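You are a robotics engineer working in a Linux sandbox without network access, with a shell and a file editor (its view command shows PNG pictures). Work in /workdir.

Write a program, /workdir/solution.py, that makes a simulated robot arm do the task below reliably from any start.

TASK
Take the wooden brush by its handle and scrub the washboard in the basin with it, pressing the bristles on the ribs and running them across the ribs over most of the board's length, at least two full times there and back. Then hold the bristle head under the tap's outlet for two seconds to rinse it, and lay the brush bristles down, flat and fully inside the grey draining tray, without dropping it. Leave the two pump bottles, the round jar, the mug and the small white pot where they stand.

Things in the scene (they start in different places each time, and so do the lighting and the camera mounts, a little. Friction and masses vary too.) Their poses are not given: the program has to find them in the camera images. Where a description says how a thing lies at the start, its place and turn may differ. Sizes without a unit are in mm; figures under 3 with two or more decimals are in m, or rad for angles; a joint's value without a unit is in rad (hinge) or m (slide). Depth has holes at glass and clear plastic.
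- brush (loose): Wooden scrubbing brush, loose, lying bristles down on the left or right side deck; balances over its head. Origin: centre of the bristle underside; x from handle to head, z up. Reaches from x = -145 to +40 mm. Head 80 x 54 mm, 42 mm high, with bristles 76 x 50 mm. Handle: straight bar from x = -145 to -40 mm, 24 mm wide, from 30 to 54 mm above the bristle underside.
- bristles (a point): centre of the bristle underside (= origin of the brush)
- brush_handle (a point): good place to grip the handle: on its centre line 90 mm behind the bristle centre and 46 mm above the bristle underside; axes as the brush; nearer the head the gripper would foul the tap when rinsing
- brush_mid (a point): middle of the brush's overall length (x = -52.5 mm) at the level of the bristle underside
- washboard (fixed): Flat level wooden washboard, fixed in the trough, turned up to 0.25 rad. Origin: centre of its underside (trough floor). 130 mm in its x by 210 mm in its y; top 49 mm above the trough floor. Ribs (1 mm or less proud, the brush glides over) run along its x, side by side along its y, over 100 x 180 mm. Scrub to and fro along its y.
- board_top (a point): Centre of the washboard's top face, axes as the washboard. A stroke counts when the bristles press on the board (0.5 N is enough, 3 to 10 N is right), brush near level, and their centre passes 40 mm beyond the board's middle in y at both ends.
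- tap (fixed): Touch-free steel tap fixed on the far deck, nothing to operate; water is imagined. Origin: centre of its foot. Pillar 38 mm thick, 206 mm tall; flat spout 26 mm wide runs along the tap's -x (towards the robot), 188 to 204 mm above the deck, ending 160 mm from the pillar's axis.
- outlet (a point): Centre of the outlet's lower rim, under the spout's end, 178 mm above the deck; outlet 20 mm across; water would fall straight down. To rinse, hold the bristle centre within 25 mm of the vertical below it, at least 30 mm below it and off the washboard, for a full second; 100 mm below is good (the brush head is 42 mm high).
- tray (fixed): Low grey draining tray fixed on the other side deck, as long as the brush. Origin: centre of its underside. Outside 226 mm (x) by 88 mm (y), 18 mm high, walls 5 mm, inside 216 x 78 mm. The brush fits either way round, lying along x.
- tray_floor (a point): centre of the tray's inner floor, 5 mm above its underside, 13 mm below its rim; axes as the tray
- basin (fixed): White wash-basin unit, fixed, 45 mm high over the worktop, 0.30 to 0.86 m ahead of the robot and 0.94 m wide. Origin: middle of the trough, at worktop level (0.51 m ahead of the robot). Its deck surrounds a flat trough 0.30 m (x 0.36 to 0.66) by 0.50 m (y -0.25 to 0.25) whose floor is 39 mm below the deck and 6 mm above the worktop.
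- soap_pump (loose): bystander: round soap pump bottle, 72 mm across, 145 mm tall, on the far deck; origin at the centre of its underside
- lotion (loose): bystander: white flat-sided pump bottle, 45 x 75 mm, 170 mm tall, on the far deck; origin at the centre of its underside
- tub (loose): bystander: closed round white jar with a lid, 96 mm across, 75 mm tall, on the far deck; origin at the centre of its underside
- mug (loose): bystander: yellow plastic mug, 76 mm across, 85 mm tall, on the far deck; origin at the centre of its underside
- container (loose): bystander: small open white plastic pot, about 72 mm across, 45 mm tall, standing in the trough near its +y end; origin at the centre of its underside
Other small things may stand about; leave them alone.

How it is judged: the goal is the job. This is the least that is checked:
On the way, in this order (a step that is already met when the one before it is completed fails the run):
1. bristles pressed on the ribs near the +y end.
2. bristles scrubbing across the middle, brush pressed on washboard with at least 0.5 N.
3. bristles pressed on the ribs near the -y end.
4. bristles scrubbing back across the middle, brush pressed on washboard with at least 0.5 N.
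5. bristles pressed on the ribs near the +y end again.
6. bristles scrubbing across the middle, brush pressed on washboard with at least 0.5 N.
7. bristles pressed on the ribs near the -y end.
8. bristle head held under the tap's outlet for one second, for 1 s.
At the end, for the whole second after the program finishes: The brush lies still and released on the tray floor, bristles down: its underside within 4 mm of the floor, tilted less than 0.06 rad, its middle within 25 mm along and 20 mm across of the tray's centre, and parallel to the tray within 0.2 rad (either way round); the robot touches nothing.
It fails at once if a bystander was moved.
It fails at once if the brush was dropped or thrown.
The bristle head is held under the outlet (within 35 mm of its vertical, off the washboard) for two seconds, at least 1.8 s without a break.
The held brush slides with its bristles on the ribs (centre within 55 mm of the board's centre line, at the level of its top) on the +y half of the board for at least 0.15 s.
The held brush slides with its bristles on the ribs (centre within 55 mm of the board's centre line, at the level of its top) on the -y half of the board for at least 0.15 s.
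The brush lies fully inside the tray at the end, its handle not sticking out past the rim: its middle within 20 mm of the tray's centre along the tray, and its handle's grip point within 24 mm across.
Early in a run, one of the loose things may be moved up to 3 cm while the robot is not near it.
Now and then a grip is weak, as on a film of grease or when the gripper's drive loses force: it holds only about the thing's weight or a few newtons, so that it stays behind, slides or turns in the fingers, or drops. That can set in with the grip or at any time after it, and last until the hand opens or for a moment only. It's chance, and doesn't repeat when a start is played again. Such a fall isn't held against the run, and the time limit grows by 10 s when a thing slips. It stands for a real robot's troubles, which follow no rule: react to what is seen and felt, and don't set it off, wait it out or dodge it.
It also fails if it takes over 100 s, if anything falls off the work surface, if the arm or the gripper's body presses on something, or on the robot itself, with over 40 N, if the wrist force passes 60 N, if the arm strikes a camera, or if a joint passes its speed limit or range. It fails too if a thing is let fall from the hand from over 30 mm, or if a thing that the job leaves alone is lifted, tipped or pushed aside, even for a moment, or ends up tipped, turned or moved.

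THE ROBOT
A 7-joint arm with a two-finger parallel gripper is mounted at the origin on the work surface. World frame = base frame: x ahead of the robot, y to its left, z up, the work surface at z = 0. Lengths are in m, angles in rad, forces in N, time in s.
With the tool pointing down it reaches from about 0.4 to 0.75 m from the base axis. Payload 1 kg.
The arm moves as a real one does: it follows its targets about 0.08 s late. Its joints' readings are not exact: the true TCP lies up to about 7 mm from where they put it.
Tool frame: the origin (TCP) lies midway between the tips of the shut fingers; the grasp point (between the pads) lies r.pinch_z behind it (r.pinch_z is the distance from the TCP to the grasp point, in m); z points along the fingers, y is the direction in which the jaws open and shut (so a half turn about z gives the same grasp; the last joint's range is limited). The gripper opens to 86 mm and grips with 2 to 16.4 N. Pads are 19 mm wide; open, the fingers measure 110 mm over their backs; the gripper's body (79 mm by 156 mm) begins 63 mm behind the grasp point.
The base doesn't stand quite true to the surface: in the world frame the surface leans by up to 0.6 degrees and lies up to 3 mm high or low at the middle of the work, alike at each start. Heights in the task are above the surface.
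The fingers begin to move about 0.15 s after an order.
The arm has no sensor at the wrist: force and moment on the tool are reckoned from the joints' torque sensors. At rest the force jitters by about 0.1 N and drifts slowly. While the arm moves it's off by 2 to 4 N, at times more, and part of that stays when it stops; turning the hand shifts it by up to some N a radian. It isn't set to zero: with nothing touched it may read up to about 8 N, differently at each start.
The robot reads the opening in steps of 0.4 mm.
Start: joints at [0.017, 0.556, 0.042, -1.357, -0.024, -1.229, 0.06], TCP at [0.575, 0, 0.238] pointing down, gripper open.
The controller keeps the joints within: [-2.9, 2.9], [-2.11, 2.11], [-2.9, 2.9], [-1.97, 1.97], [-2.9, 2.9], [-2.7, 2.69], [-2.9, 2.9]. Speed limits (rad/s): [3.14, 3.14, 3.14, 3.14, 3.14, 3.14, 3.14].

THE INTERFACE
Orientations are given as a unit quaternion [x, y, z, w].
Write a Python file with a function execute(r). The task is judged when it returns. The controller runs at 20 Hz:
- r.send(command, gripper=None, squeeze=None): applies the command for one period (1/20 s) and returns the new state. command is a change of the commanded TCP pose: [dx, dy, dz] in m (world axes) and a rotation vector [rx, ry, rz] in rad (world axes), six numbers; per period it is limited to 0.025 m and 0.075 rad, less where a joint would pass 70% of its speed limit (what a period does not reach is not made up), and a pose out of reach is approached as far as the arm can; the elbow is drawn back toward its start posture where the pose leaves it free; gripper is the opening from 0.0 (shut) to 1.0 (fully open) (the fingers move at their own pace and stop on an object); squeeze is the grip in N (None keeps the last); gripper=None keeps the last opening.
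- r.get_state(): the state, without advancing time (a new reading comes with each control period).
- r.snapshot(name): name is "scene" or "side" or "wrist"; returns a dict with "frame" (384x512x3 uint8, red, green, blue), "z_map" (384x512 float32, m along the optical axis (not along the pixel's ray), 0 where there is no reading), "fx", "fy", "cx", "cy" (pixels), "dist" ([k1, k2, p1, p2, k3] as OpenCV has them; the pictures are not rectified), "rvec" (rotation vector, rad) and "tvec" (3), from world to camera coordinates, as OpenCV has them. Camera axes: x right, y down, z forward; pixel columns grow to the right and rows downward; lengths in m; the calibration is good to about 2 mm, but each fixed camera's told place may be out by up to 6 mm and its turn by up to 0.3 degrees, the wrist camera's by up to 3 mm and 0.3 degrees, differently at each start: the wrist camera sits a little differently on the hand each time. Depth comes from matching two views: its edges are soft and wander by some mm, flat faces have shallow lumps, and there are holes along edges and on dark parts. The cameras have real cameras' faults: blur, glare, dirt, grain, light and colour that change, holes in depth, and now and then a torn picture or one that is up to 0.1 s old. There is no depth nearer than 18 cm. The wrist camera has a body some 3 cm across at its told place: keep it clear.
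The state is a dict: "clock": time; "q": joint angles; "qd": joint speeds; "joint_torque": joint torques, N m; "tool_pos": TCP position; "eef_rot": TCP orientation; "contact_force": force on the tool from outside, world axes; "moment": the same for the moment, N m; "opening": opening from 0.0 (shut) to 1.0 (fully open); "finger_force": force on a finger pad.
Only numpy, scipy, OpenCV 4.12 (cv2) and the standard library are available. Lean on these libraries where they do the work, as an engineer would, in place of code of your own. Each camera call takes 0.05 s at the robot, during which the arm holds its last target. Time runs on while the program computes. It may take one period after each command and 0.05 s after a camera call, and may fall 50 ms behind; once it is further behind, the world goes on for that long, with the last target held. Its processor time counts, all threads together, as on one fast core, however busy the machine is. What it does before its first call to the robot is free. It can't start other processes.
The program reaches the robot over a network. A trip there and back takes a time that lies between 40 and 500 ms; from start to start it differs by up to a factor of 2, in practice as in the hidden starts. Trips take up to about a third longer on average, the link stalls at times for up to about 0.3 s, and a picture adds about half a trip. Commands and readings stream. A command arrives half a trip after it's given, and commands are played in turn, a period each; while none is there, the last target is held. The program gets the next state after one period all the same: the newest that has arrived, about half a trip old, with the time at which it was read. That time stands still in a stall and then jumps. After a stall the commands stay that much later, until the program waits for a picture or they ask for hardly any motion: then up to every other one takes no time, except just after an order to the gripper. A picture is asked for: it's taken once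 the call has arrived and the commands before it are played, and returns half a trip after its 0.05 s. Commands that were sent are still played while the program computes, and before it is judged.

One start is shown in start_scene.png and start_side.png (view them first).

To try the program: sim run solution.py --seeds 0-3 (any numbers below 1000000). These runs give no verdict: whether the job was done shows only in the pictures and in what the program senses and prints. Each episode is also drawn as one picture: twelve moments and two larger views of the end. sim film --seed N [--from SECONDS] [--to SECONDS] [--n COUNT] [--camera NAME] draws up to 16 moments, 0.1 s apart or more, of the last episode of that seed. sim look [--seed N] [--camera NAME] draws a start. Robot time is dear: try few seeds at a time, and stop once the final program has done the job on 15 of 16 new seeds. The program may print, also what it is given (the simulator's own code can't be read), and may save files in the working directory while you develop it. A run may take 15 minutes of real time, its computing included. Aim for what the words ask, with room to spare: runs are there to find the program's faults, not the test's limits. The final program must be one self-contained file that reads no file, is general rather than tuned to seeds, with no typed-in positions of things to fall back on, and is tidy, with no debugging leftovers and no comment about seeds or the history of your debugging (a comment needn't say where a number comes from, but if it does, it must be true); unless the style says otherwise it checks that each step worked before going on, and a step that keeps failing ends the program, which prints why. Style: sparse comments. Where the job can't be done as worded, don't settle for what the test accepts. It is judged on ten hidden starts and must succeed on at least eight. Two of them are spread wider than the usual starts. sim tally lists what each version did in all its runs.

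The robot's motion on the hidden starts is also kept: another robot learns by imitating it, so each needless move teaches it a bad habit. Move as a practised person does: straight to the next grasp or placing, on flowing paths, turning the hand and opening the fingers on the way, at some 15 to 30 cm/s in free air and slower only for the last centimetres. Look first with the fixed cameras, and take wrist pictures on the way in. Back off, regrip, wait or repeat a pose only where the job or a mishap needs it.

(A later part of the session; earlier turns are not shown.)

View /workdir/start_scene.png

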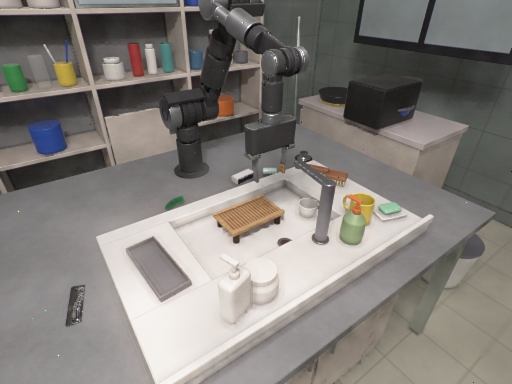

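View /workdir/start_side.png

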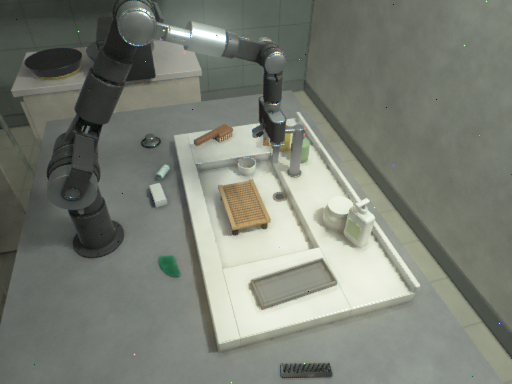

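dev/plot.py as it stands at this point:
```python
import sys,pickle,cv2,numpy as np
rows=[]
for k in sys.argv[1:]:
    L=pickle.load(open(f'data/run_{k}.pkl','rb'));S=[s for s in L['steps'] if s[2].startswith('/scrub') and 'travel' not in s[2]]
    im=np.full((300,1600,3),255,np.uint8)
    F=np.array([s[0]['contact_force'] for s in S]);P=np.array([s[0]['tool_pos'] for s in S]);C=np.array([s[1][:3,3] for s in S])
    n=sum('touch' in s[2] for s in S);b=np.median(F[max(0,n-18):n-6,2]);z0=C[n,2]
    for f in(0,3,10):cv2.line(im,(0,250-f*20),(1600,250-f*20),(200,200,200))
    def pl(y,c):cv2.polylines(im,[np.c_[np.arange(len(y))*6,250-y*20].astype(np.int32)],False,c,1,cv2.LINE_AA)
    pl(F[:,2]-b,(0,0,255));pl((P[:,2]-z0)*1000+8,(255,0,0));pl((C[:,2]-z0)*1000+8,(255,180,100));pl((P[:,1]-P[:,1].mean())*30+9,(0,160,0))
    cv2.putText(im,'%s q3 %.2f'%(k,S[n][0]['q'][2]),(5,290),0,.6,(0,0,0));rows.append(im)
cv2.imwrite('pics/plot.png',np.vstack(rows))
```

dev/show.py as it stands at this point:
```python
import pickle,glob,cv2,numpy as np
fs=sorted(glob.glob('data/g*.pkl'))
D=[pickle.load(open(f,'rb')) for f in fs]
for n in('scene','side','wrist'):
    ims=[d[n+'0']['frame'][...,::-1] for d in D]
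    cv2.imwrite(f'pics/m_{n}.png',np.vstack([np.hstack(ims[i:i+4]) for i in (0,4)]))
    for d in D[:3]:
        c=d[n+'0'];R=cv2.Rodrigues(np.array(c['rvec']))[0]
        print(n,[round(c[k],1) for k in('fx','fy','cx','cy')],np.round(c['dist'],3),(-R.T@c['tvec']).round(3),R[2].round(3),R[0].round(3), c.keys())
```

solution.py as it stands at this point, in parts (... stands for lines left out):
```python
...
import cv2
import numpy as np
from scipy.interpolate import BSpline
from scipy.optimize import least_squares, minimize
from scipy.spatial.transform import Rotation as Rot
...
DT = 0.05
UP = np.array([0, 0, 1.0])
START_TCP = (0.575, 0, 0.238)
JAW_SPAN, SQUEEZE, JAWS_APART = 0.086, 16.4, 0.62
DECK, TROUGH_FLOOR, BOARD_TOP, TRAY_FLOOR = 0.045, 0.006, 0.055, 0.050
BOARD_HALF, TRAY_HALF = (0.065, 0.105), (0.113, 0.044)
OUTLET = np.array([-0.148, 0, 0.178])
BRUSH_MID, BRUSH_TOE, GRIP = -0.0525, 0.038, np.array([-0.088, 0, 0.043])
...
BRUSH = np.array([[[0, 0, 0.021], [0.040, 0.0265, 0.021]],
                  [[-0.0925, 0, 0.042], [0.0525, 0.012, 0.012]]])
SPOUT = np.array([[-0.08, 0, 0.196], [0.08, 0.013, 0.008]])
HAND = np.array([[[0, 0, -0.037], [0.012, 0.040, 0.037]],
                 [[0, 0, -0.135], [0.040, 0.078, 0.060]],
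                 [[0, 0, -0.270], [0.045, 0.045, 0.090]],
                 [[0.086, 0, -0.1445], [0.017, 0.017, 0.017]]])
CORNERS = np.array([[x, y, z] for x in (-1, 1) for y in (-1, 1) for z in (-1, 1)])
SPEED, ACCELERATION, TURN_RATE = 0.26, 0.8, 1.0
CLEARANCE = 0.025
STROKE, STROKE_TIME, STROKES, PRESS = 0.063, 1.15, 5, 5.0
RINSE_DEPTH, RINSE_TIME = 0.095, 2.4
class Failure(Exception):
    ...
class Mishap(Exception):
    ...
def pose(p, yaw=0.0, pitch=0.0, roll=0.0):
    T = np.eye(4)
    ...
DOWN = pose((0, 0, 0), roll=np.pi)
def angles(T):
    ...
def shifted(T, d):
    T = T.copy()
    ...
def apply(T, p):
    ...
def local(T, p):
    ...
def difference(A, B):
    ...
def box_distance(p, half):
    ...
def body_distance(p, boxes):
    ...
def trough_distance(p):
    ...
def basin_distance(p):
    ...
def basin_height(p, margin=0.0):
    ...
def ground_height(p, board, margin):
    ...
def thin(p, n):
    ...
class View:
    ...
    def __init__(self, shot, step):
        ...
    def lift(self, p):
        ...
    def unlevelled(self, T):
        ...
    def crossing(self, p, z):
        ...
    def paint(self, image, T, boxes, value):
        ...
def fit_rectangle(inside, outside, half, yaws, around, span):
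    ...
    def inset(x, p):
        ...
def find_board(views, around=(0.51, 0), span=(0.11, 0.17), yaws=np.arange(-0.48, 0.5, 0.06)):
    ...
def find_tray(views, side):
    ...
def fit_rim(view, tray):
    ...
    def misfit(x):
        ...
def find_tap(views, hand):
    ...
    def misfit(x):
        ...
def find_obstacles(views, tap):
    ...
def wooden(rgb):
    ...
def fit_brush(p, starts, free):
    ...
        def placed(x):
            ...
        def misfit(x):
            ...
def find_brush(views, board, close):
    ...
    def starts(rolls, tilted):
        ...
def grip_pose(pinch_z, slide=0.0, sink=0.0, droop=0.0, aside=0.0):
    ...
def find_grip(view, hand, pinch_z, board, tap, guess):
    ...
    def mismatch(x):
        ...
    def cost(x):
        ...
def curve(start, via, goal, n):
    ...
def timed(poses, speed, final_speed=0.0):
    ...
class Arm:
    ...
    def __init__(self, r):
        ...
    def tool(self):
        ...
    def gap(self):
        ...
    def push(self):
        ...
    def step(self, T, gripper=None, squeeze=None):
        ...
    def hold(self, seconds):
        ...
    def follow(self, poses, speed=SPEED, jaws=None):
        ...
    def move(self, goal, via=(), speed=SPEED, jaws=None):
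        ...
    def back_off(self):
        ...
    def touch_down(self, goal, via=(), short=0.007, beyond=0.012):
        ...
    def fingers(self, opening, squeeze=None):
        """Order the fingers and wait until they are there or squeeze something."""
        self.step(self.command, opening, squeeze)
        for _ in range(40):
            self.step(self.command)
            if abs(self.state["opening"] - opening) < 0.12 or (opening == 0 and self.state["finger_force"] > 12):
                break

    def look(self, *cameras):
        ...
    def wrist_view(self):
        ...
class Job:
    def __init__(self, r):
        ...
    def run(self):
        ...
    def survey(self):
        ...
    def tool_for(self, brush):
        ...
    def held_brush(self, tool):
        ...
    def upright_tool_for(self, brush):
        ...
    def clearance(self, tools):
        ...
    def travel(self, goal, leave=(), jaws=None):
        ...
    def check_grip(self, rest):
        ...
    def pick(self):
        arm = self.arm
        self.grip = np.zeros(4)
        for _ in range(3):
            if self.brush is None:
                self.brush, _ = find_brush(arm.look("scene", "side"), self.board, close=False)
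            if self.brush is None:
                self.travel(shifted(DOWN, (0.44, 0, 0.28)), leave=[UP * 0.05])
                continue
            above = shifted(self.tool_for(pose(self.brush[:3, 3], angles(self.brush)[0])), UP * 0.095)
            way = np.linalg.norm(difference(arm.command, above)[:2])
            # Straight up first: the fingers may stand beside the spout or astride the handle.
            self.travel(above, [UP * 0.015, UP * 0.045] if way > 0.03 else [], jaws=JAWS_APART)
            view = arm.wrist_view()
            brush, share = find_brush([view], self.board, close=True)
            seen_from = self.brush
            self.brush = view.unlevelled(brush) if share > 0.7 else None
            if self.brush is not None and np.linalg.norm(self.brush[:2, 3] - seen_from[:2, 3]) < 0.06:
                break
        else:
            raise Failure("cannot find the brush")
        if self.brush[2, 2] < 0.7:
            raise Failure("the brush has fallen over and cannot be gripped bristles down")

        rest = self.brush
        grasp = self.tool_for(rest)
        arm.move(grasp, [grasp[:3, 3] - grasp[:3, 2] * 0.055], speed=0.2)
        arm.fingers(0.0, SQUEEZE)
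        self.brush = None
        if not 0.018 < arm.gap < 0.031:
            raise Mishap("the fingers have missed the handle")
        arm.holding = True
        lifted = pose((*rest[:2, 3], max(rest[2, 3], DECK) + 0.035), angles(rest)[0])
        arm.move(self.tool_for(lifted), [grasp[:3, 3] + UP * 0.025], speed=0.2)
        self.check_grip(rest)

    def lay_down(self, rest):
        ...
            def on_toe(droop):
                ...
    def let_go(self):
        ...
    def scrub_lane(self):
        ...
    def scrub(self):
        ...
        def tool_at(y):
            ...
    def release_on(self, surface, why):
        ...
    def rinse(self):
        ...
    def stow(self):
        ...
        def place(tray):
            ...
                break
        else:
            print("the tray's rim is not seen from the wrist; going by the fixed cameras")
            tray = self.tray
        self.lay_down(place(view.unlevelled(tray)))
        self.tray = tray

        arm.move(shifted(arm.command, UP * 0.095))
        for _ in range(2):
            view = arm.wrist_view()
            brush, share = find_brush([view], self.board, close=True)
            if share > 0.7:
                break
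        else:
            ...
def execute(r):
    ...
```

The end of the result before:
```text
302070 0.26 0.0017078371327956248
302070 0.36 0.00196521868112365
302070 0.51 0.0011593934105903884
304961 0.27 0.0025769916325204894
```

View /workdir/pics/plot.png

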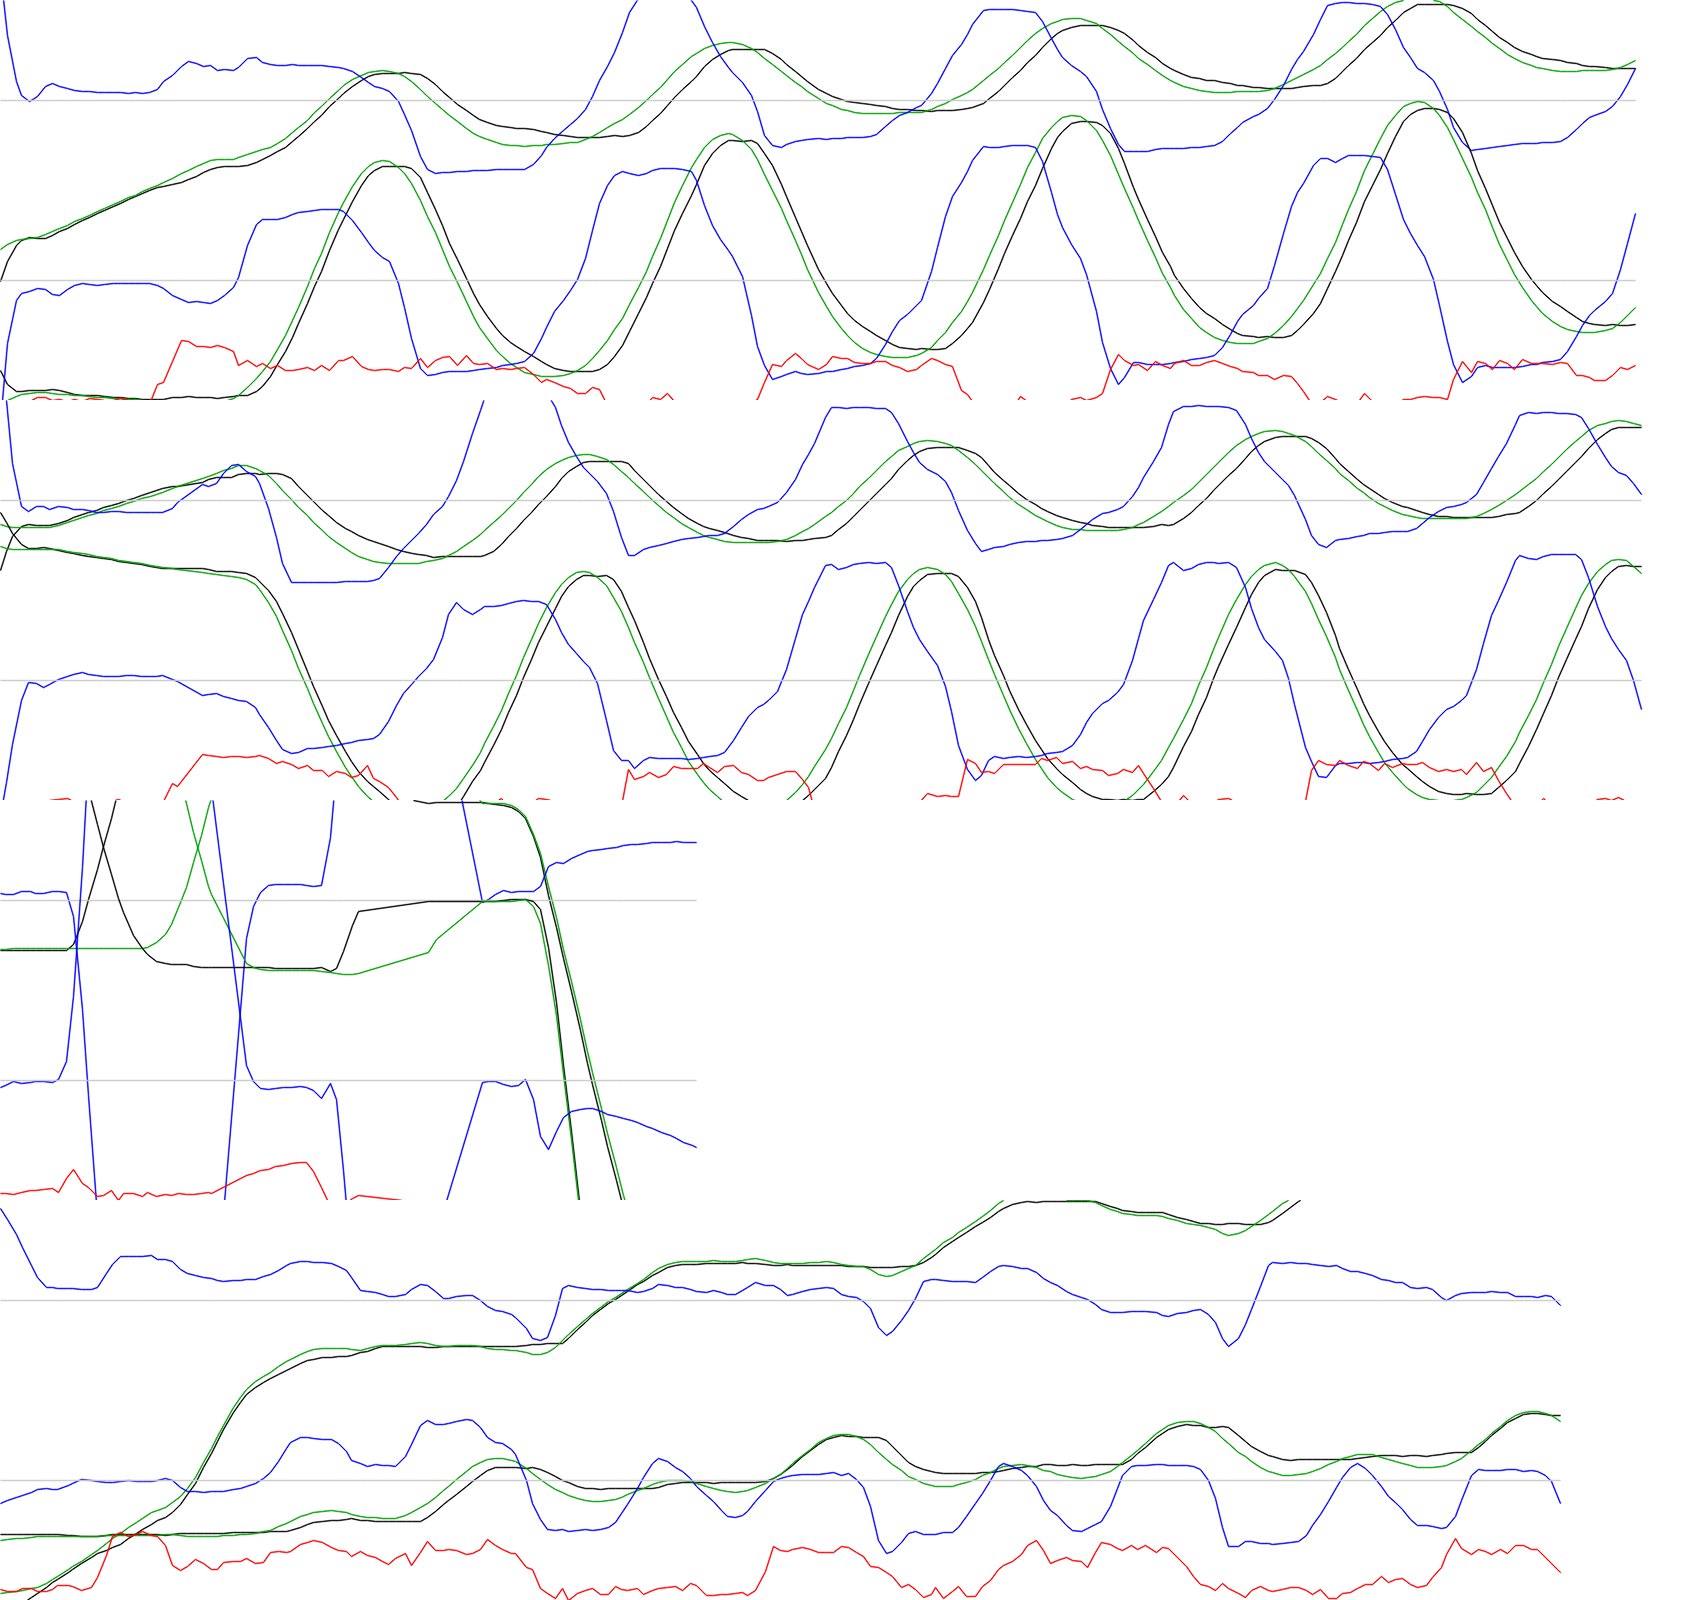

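```bash
cd /workdir; python3 - <<'E'
s=open('solution.py').read()
s=s.replace('''            if abs(self.state["opening"] - opening) < 0.12 or (opening == 0 and self.state["finger_force"] > 12):
                break''','''            gripping = opening == 0 and self.gap < 0.032 and self.state["finger_force"] > 12
            if gripping or abs(self.state["opening"] - opening) < 0.12:
                break''')
s=s.replace("UP * 0.095)\n            way","UP * 0.07)\n            way").replace(", jaws=JAWS_APART)",")").replace("grasp[:3, 2] * 0.055], speed=0.2","grasp[:3, 2] * 0.04], speed=0.16")
open('solution.py','w').write(s)
E
cat > dev/x_scrub.py <<'E'

def _scrub(self,w0,g,kz,T,z0=0.):
    arm=self.arm;lane=self.board@pose((-.02 if self.board[0,3]>.53 else 0,0,0));side=1 if local(lane,arm.command[:3,3])[1]>0 else -1
    self.travel(shifted(self.tool_for(lane@pose((0,side*STROKE,0))),UP*.035),[UP*.015])
    view=self.check_grip(lane);lane=view.unlevelled(lane)
    if self.board[0,3]>.53:lane=lane@pose((-.015,0,0))
    at=lambda y:self.tool_for(lane@pose((0,y,0)))
    free=arm.touch_down(at(side*STROKE),short=.005)
    if free is None:self.release_on(lane,'none')
    depth=lane[2,3]-self.held_brush(arm.command)[2,3];felt=lane[2,3]-self.held_brush(arm.tool)[2,3]
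    d0=depth=min(depth,felt+.002);n=round(T/DT);g0=self.grip[2];F=[]
    for k in range(5):
        for i in range(1,n+1):
            f=arm.push-free;F.append(f)
            depth+=(z0+np.clip(4.5-f,-3,3)*kz)*DT
            self.grip[2]-=(w0+g*np.clip(4.5-f,0,4.5))*DT
            arm.step(shifted(at(side*STROKE*np.cos(np.pi*i/n)),-UP*depth))
        side=-side
    arm.hold(.3);F=np.array(F)
    print('variant',w0,g,kz,T,z0,'felt %.1f depth %.1f lean %.2f duty %.2f meanF %.1f'%(felt*1e3,(depth-d0)*1e3,g0-self.grip[2],np.mean(F>1.2),F.mean()))
    self.release_on(lane,'next')
def _run(self):
    self.survey()
    for v in VARS:
        for _ in range(3):
            try:
                self.pick();self.scrub(*v)
            except Mishap as m:
                self.let_go()
                if str(m)=='next':break
                print(m)
        if self.arm.state['clock']>80:break
Job.scrub=_scrub;Job.run=_run
VARS=[(.03,0,.0002,1.15),(.015,.008,.0002,1.15),(.0,0,.0,1.15,.0016),(.02,.005,.0002,1.5)]
E
cat solution.py dev/x_scrub.py dev/wrap.py > dev/w.py; sim run dev/w.py --seeds 0,3 | grep -v find_
cat > dev/plot.py <<'E'
import sys,pickle,cv2,numpy as np,itertools
rows=[]
for k in sys.argv[1:]:
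  L=pickle.load(open(f'data/run_{k}.pkl','rb'))
  for on,S in itertools.groupby(L['steps'],lambda s:s[2] in('/scrub','/scrub/touch_down')):
    S=list(S)
    if not on or len(S)<50:continue
    im=np.full((260,950,3),255,np.uint8)
    F=np.array([s[0]['contact_force'] for s in S]);P=np.array([s[0]['tool_pos'] for s in S]);C=np.array([s[1][:3,3] for s in S])
    n=max(i for i,s in enumerate(S) if 'touch' in s[2]);b=np.median(F[max(0,n-18):n-6,2]);z0=C[n,2];a=max(n-15,0)
    for f in(0,3,10):cv2.line(im,(0,220-f*18),(1600,220-f*18),(200,200,200))
    def pl(y,c):y=y[a:];cv2.polylines(im,[np.c_[np.arange(len(y))*5,220-y*18].astype(np.int32)],False,c,1,cv2.LINE_AA)
    pl(F[:,2]-b,(0,0,255));pl((P[:,2]-z0)*1000+8,(255,0,0));pl((C[:,2]-z0)*1000+8,(255,180,100));pl((P[:,1]-P[n:,1].mean())*20+10.5,(0,160,0))
    cv2.putText(im,'%s q3 %.2f'%(k,S[n][0]['q'][2]),(700,250),0,.6,(0,0,0));rows.append(im)
if len(rows)%2:rows.append(rows[0]*0)
h=len(rows)//2
cv2.imwrite('pics/plot.png',np.hstack([np.vstack(rows[:h]),np.vstack(rows[h:])]))
E
python3 dev/plot.py 302070 304961
```

View /workdir/pics/plot.png

```text
seed 0: ran (61.34 s, 0.1 s of it while the program computed)
  peaks (forces smoothed over 0.04 s; joint_speed as a share of its limit): {'wrist_N': 7.21, 'joint_speed': 0.24}
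  printed:
    variant 0.03 0 0.0002 1.15 0.0 felt 1.5 depth 0.3 lean 0.17 duty 0.61 meanF 3.8
    variant 0.015 0.008 0.0002 1.15 0.0 felt 3.2 depth -0.4 lean 0.16 duty 0.69 meanF 4.6
    variant 0.0 0 0.0 1.15 0.0016 felt 1.5 depth 9.2 lean 0.00 duty 0.73 meanF 4.0
    variant 0.02 0.005 0.0002 1.5 0.0 felt 3.2 depth 0.1 lean 0.21 duty 0.70 meanF 4.1
    done
    log 302070
seed 3: ran (60.7 s, 0.08 s of it while the program computed)
  peaks (forces smoothed over 0.04 s; joint_speed as a share of its limit): {'wrist_N': 9.06, 'joint_speed': 0.35}
  printed:
    variant 0.03 0 0.0002 1.15 0.0 felt 1.4 depth 0.7 lean 0.17 duty 0.95 meanF 3.9
    variant 0.015 0.008 0.0002 1.15 0.0 felt 2.5 depth -1.1 lean 0.11 duty 0.91 meanF 5.6
    variant 0.0 0 0.0 1.15 0.0016 felt 2.4 depth 9.2 lean 0.00 duty 0.83 meanF 4.9
    variant 0.02 0.005 0.0002 1.5 0.0 felt 1.4 depth -1.5 lean 0.18 duty 0.91 meanF 5.7
    done
    log 304961
seed 0 drawn, picture: /workdir/pics/film_32_0.png
seed 3 drawn, picture: /workdir/pics/film_32_3.png
2 run
```

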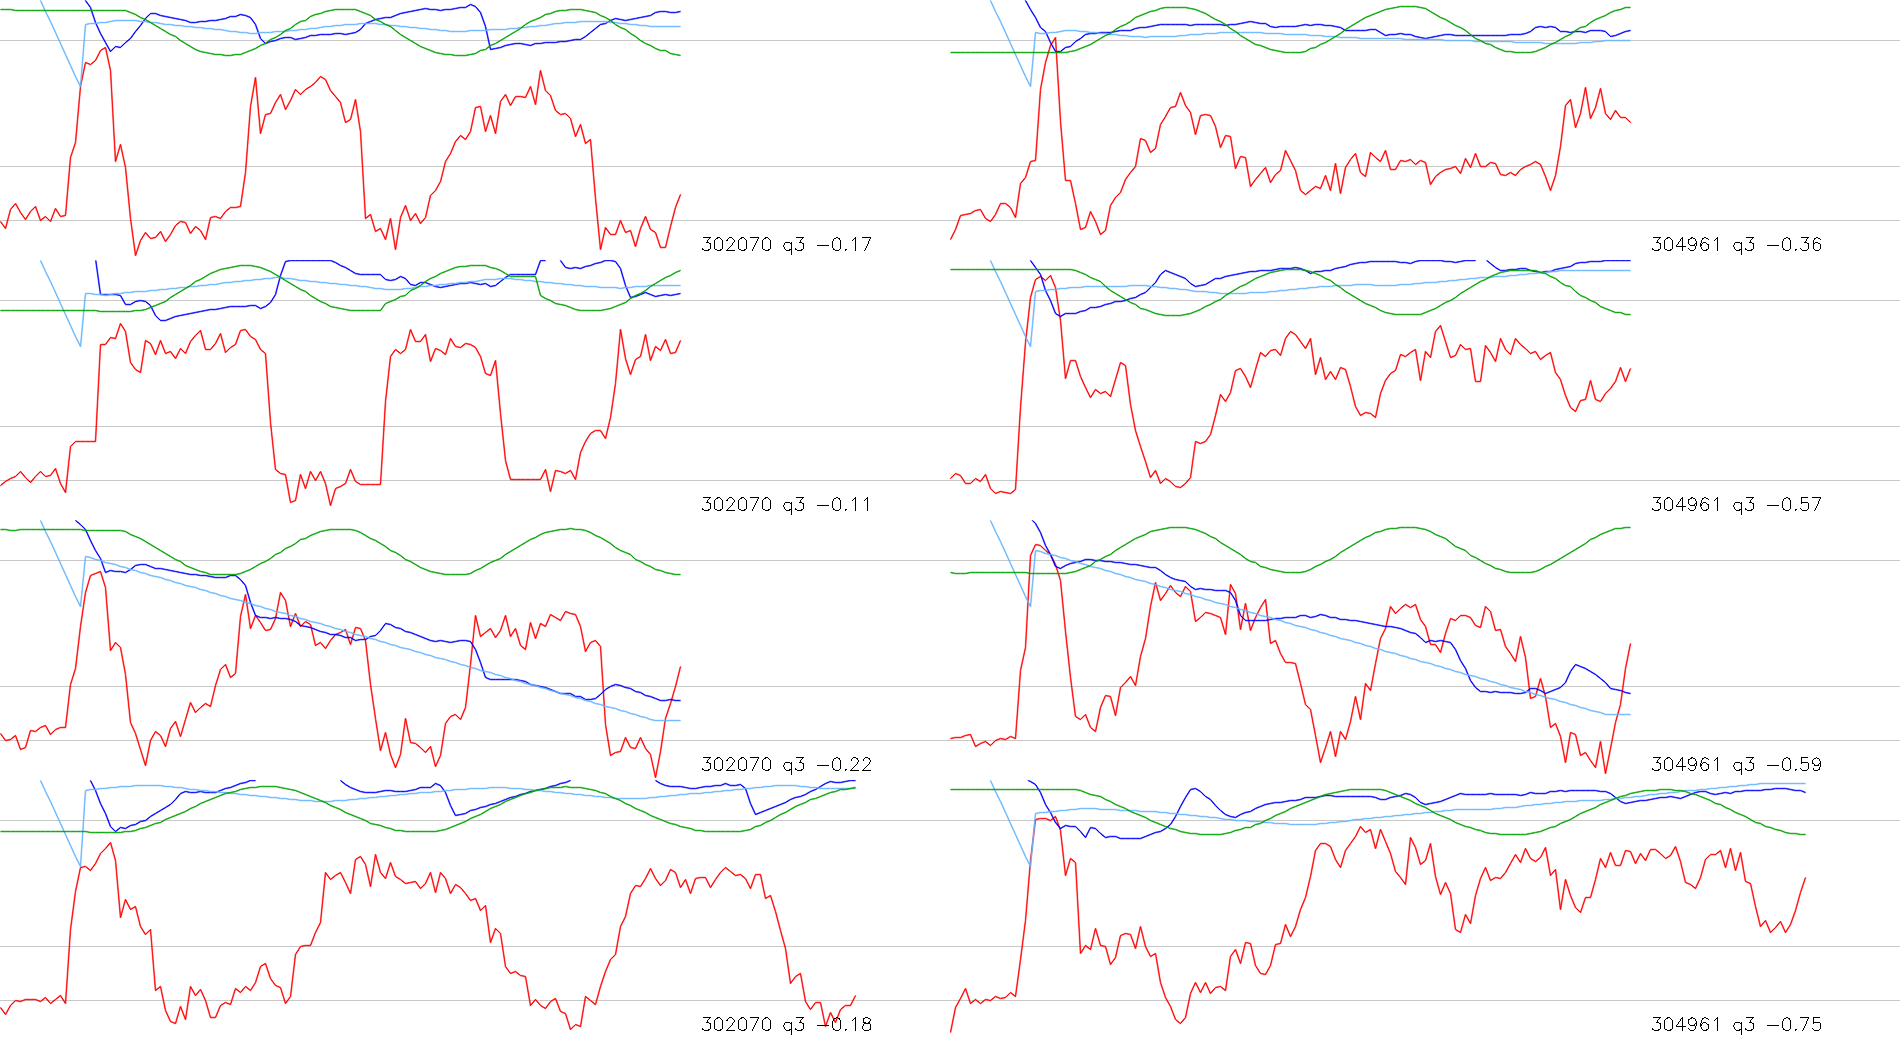

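```bash
cd /workdir; cat > dev/x_scrub.py <<'E'

def _scrub(self,w0,mod,g,T,high):
    arm=self.arm;lane=self.board@pose((-.02 if self.board[0,3]>.53 else 0,0,0));side=1 if local(lane,arm.command[:3,3])[1]>0 else -1
    self.travel(shifted(self.tool_for(lane@pose((0,side*STROKE,0))),UP*.035),[UP*.015])
    view=self.check_grip(lane);lane=view.unlevelled(lane)
    if self.board[0,3]>.53:lane=lane@pose((-.015,0,0))
    at=lambda y:self.tool_for(lane@pose((0,y,0)))
    print('grip',self.grip.round(4));self.grip[2]-=.08;self.grip[1]=0
    free=arm.touch_down(shifted(at(side*STROKE),UP*.009),short=.006)
    if free is None:self.release_on(lane,'none')
    depth=lane[2,3]-self.held_brush(arm.command)[2,3];felt=lane[2,3]-self.held_brush(arm.tool)[2,3]
    d0=depth;n=round(T/DT);g0=self.grip[2];F=[]
    for k in range(5):
        for i in range(1,n+1):
            f=arm.push-free;F.append(f)
            depth+=(.0004-np.clip(f-high,0,3)*.0006)*DT
            self.grip[2]-=(w0*(1+mod*np.cos(2*np.pi*(i/n-.12)))+g*np.clip(2-f,0,2))*DT
            arm.step(shifted(at(side*STROKE*np.cos(np.pi*i/n)),-UP*depth))
        side=-side
    arm.hold(.3);F=np.array(F)
    print('variant',w0,mod,g,T,high,'felt %.1f d0 %.1f end %.1f lean %.2f duty %.2f meanF %.1f'%(felt*1e3,d0*1e3,depth*1e3,g0-self.grip[2],np.mean(F>1.),F.mean()))
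    self.release_on(lane,'next')
def _run(self):
    self.survey()
    for v in VARS:
        for _ in range(3):
            try:
                self.pick();self.scrub(*v)
            except Mishap as m:
                self.let_go()
                if str(m)=='next':break
                print(m)
        if self.arm.state['clock']>80:break
Job.scrub=_scrub;Job.run=_run
VARS=[(.03,0,.01,1.15,4.),(.03,.9,.01,1.15,4.),(.02,.9,.01,1.15,4.)]
E
cat solution.py dev/x_scrub.py dev/wrap.py > dev/w.py; sim run dev/w.py --seeds 0,5 | grep -v find_;python3 dev/plot.py 302070 306404
```

View /workdir/pics/plot.png

```text
seed 0: ran (46.42 s, 0.23 s of it while the program computed)
  peaks (forces smoothed over 0.04 s; joint_speed as a share of its limit): {'wrist_N': 5.57, 'joint_speed': 0.23}
  printed:
    grip [-0.0037  0.0022  0.0109 -0.0008]
    variant 0.03 0 0.01 1.15 4.0 felt -9.1 d0 -3.6 end -1.4 lean 0.18 duty 0.95 meanF 2.5
    grip [-0.0051  0.0018  0.0372  0.0004]
    variant 0.03 0.9 0.01 1.15 4.0 felt -6.4 d0 0.6 end -0.6 lean 0.20 duty 0.75 meanF 3.8
    grip [-0.0041  0.0031  0.006  -0.0003]
    variant 0.02 0.9 0.01 1.15 4.0 felt -8.4 d0 -3.6 end -1.3 lean 0.17 duty 0.53 meanF 1.0
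    done
    log 302070
seed 5: ran (44.27 s, 0.07 s of it while the program computed)
  peaks (forces smoothed over 0.04 s; joint_speed as a share of its limit): {'wrist_N': 4.37, 'joint_speed': 0.4}
  printed:
    grip [-0.0036  0.0015  0.0246 -0.0002]
    variant 0.03 0 0.01 1.15 4.0 felt -7.6 d0 -3.6 end -1.5 lean 0.19 duty 0.87 meanF 2.5
    grip [-0.004   0.0031  0.0121  0.0004]
    variant 0.03 0.9 0.01 1.15 4.0 felt -9.8 d0 -4.2 end -2.0 lean 0.20 duty 0.81 meanF 2.4
    grip [-0.0035  0.0012  0.0243 -0.0003]
    variant 0.02 0.9 0.01 1.15 4.0 felt -8.6 d0 -4.2 end -2.3 lean 0.13 duty 0.82 meanF 2.9
    done
    log 306404
seed 0 drawn, picture: /workdir/pics/film_34_0.png
seed 5 drawn, picture: /workdir/pics/film_34_5.png
2 run
```

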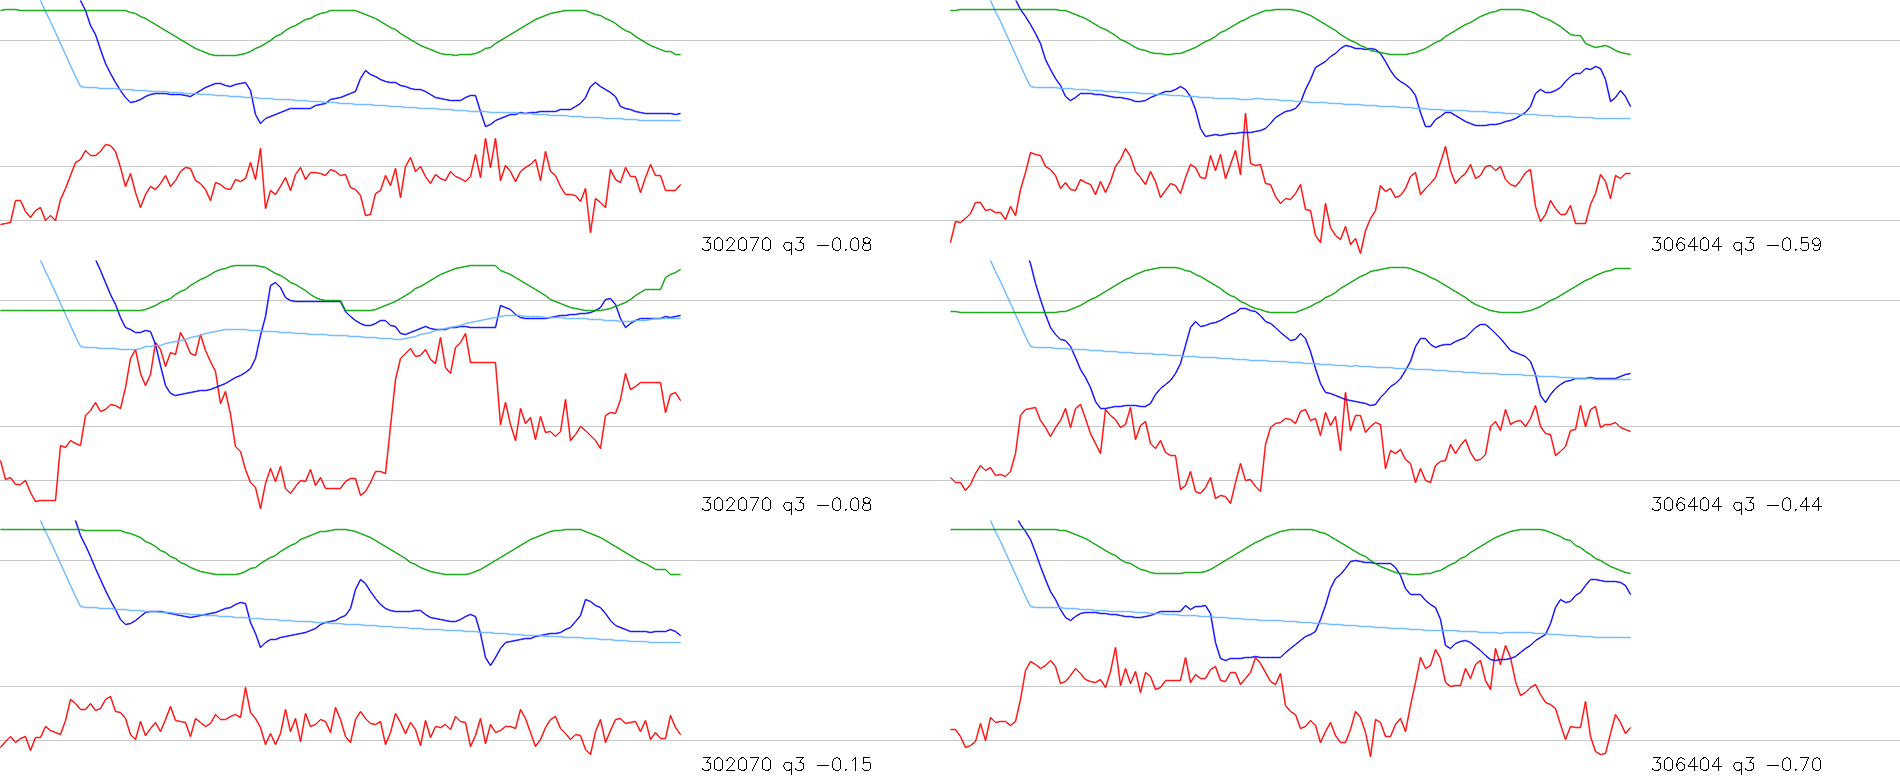

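```bash
cd /workdir; for s in $(seq 0 23); do sim look --seed $s --camera scene | tail -1; done > /tmp/looks; head -2 /tmp/looks; cat > dev/map.py <<'E'
import sys,pickle,glob; sys.path.insert(0,'.')
from solution import *
D=[pickle.load(open(f,'rb')) for f in sorted(glob.glob('data/g*.pkl'))]
def ed(a):
    g=cv2.GaussianBlur(cv2.cvtColor(cv2.resize(a,(512,384)),cv2.COLOR_BGR2GRAY).astype(np.float32),(0,0),1.5);e=cv2.Laplacian(g,-1);return e/np.linalg.norm(e)
E_=[ed(d['scene0']['frame']) for d in D]
for s,l in enumerate(open('/tmp/looks')):
    e=ed(cv2.imread(l.split()[-1]));c=[(e*x).sum() for x in E_];d=D[np.argmax(c)]
    V=[View(d[n+'0'],1) for n in('scene','side')];b,_=find_board(V);t,_=find_tap(V,shifted(DOWN,START_TCP));y=angles(b)[0];p=apply(b,(-.088,0,0))
    print(s,round(max(c),2),int(abs(d['scene0']['tvec'][0])*1e6),b[:2,3].round(3),round(y,2),'alpha %.2f'%(y-np.arctan2(p[1],p[0])),'spout',local(b,apply(t,(-.16,0,0)))[:2].round(3))
E
python3 dev/map.py
```

```text
picture: /workdir/pics/look_1.png
picture: /workdir/pics/look_2.png
0 0.98 302070 [ 0.562 -0.036] 0.17 alpha 0.28 spout [0.034 0.014]
1 1.0 319826 [ 0.471 -0.085] -0.09 alpha 0.11 spout [0.095 0.019]
2 0.94 333505 [ 0.54  -0.097] 0.16 alpha 0.40 spout [0.065 0.106]
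3 0.99 304961 [ 0.473 -0.045] -0.04 alpha 0.07 spout [0.077 0.122]
4 1.0 277099 [ 0.52  -0.017] -0.04 alpha -0.00 spout [0.07  0.049]
5 0.97 306404 [ 0.471 -0.017] 0.22 alpha 0.32 spout [0.1   0.083]
6 0.99 288367 [ 0.503 -0.095] -0.24 alpha -0.06 spout [0.046 0.209]
7 1.0 322795 [ 0.472 -0.046] 0.25 alpha 0.42 spout [ 0.066 -0.044]
8 0.99 276022 [ 0.541 -0.087] -0.16 alpha 0.00 spout [0.029 0.168]
9 0.99 332982 [ 0.527 -0.071] 0.1 alpha 0.28 spout [0.093 0.061]
10 1.0 310632 [ 0.521 -0.008] 0.04 alpha 0.07 spout [0.056 0.087]
11 1.0 334593 [ 0.498 -0.094] 0.21 alpha 0.47 spout [0.069 0.096]
12 1.0 324967 [ 0.552 -0.005] 0.24 alpha 0.29 spout [0.07  0.035]
13 1.0 319549 [ 0.552 -0.031] -0.12 alpha -0.07 spout [0.039 0.029]
14 0.95 318006 [0.533 0.002] 0.08 alpha 0.09 spout [0.067 0.017]
15 1.0 328545 [0.56  0.101] 0.04 alpha -0.17 spout [ 0.051 -0.067]
16 1.0 336825 [ 0.539 -0.041] -0.17 alpha -0.11 spout [0.022 0.17 ]
17 0.99 305958 [ 0.471 -0.11 ] -0.22 alpha 0.02 spout [0.067 0.153]
18 1.0 295189 [ 0.498 -0.111] 0.2 alpha 0.50 spout [0.117 0.11 ]
19 1.0 315833 [0.499 0.027] -0.03 alpha -0.10 spout [0.045 0.036]
20 1.0 361693 [ 0.507 -0.086] -0.1 alpha 0.08 spout [ 0.06 -0.07]
21 1.0 340550 [0.523 0.028] 0.25 alpha 0.23 spout [0.089 0.159]
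22 0.99 328025 [ 0.538 -0.039] -0.02 alpha 0.06 spout [ 0.052 -0.011]
23 1.0 332269 [ 0.512 -0.049] 0.04 alpha 0.17 spout [0.097 0.08 ]
```

```bash
cd /workdir; cat > dev/x_scrub.py <<'E'

def _scrub(self,w0,gam,bend,T):
    arm=self.arm;lane=self.board.copy();side=1 if local(lane,arm.command[:3,3])[1]>0 else -1
    n=round(T/DT);Y=STROKE*np.cos(np.pi*np.arange(n+1)/n)
    r=np.array([np.linalg.norm(apply(lane,(GRIP[0],y,0))[:2]) for y in Y]);dr=(r.max()+r.min())/2-r
    X=dr*min(1,bend/abs(dr).max())
    at=lambda i:self.tool_for(lane@pose((X[i],Y[i],0)))
    i0=0 if side>0 else n
    self.travel(shifted(at(i0),UP*.035),[UP*.015])
    view=self.check_grip(lane);lane=view.unlevelled(lane)
    print('grip',self.grip.round(4));self.grip[2]-=.07;self.grip[1]=0
    free=arm.touch_down(shifted(at(i0),UP*.008),short=.006)
    if free is None:self.release_on(lane,'none')
    depth=lane[2,3]-self.held_brush(arm.command)[2,3];felt=lane[2,3]-self.held_brush(arm.tool)[2,3]
    d0=depth;g0=self.grip[2];F=[];C=[];M=[];E={}
    for k in range(5):
        for i in range(1,n+1):
            f=arm.push-free;F.append(f)
            depth+=(.0004-np.clip(f-4,0,3)*.0006)*DT
            self.grip[2]-=(w0+.01*np.clip(2-f,0,2))*DT
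            j=len(C)
            e=lambda j:np.mean([E[m] for m in range(j-2,j+3) if m in E] or [0])
            u=(e(j-2*n)-e(j-n))/2 if j>=2*n else -e(j-n)
            arm.step(shifted(at(i if side>0 else n-i),-UP*(depth+np.clip(gam*u,-.003,.003))))
            C.append(arm.command[:3,3]);M.append(arm.tool[:3,3])
            if j>=14:
                c,m=np.array(C),np.array(M);w=min(10,j-13)
                L=min(range(2,15),key=lambda L:np.abs(c[len(c)-L-w:len(c)-L,1]-m[-w:,1]).sum())
                E[j-L]=m[-1,2]-c[j-L,2]
        side=-side
    arm.hold(.3);F=np.array(F)
    print('variant',w0,gam,bend,T,'felt %.1f d0 %.1f end %.1f lean %.2f duty %.2f meanF %.1f'%(felt*1e3,d0*1e3,depth*1e3,g0-self.grip[2],np.mean(F>1.),F.mean()))
    self.release_on(lane,'next')
def _run(self):
    self.survey()
    for v in VARS:
        for _ in range(3):
            try:
                self.pick();self.scrub(*v)
            except Mishap as m:
                self.let_go()
                if str(m)=='next':break
                print(m)
        if self.arm.state['clock']>80:break
Job.scrub=_scrub;Job.run=_run
VARS=[(.03,.8,0,1.15),(.03,0,.012,1.15),(.03,.8,.012,1.15),(.04,0,.012,1.3)]
E
cat solution.py dev/x_scrub.py dev/wrap.py > dev/w.py; sim run dev/w.py --seeds 5,18 | grep -v find_;python3 dev/plot.py 306404 295189
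```

View /workdir/pics/plot.png

```text
seed 5: ran (58.43 s, 0.08 s of it while the program computed)
  peaks (forces smoothed over 0.04 s; joint_speed as a share of its limit): {'wrist_N': 7.21, 'joint_speed': 0.49}
  printed:
    grip [-0.0036  0.0002  0.0558 -0.0005]
    variant 0.03 0.8 0 1.15 felt -5.6 d0 -1.4 end -0.6 lean 0.19 duty 0.89 meanF 3.4
    grip [-0.0033  0.0023  0.0192 -0.0007]
    variant 0.03 0 0.012 1.15 felt -5.9 d0 -1.4 end -0.7 lean 0.17 duty 1.00 meanF 3.9
    grip [-0.0027  0.0009  0.021  -0.0001]
    variant 0.03 0.8 0.012 1.15 felt -5.6 d0 -1.4 end -0.6 lean 0.17 duty 1.00 meanF 4.2
    grip [-0.0029  0.0022  0.0246 -0.0004]
    variant 0.04 0 0.012 1.3 felt -5.8 d0 -1.4 end -0.9 lean 0.26 duty 1.00 meanF 4.0
    done
    log 306404
seed 18: ran (61.28 s, 0.12 s of it while the program computed)
  peaks (forces smoothed over 0.04 s; joint_speed as a share of its limit): {'wrist_N': 6.54, 'joint_speed': 0.27}
  printed:
    grip [-0.0032  0.0012  0.0252  0.001 ]
    variant 0.03 0.8 0 1.15 felt -2.9 d0 2.2 end 1.7 lean 0.18 duty 0.97 meanF 4.3
    grip [-0.0044  0.0027  0.0113 -0.0005]
    variant 0.03 0 0.012 1.15 felt -7.1 d0 -2.0 end -1.0 lean 0.18 duty 0.94 meanF 3.3
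    grip [-0.0049  0.0006  0.0267  0.0011]
    variant 0.03 0.8 0.012 1.15 felt -2.7 d0 2.8 end 0.8 lean 0.19 duty 0.84 meanF 4.4
    grip [-0.0043  0.0006  0.0316  0.0003]
    variant 0.04 0 0.012 1.3 felt -3.7 d0 1.6 end 1.6 lean 0.27 duty 0.93 meanF 3.6
    done
    log 295189
seed 5 drawn, picture: /workdir/pics/film_36_5.png
seed 18 drawn, picture: /workdir/pics/film_36_18.png
2 run
```

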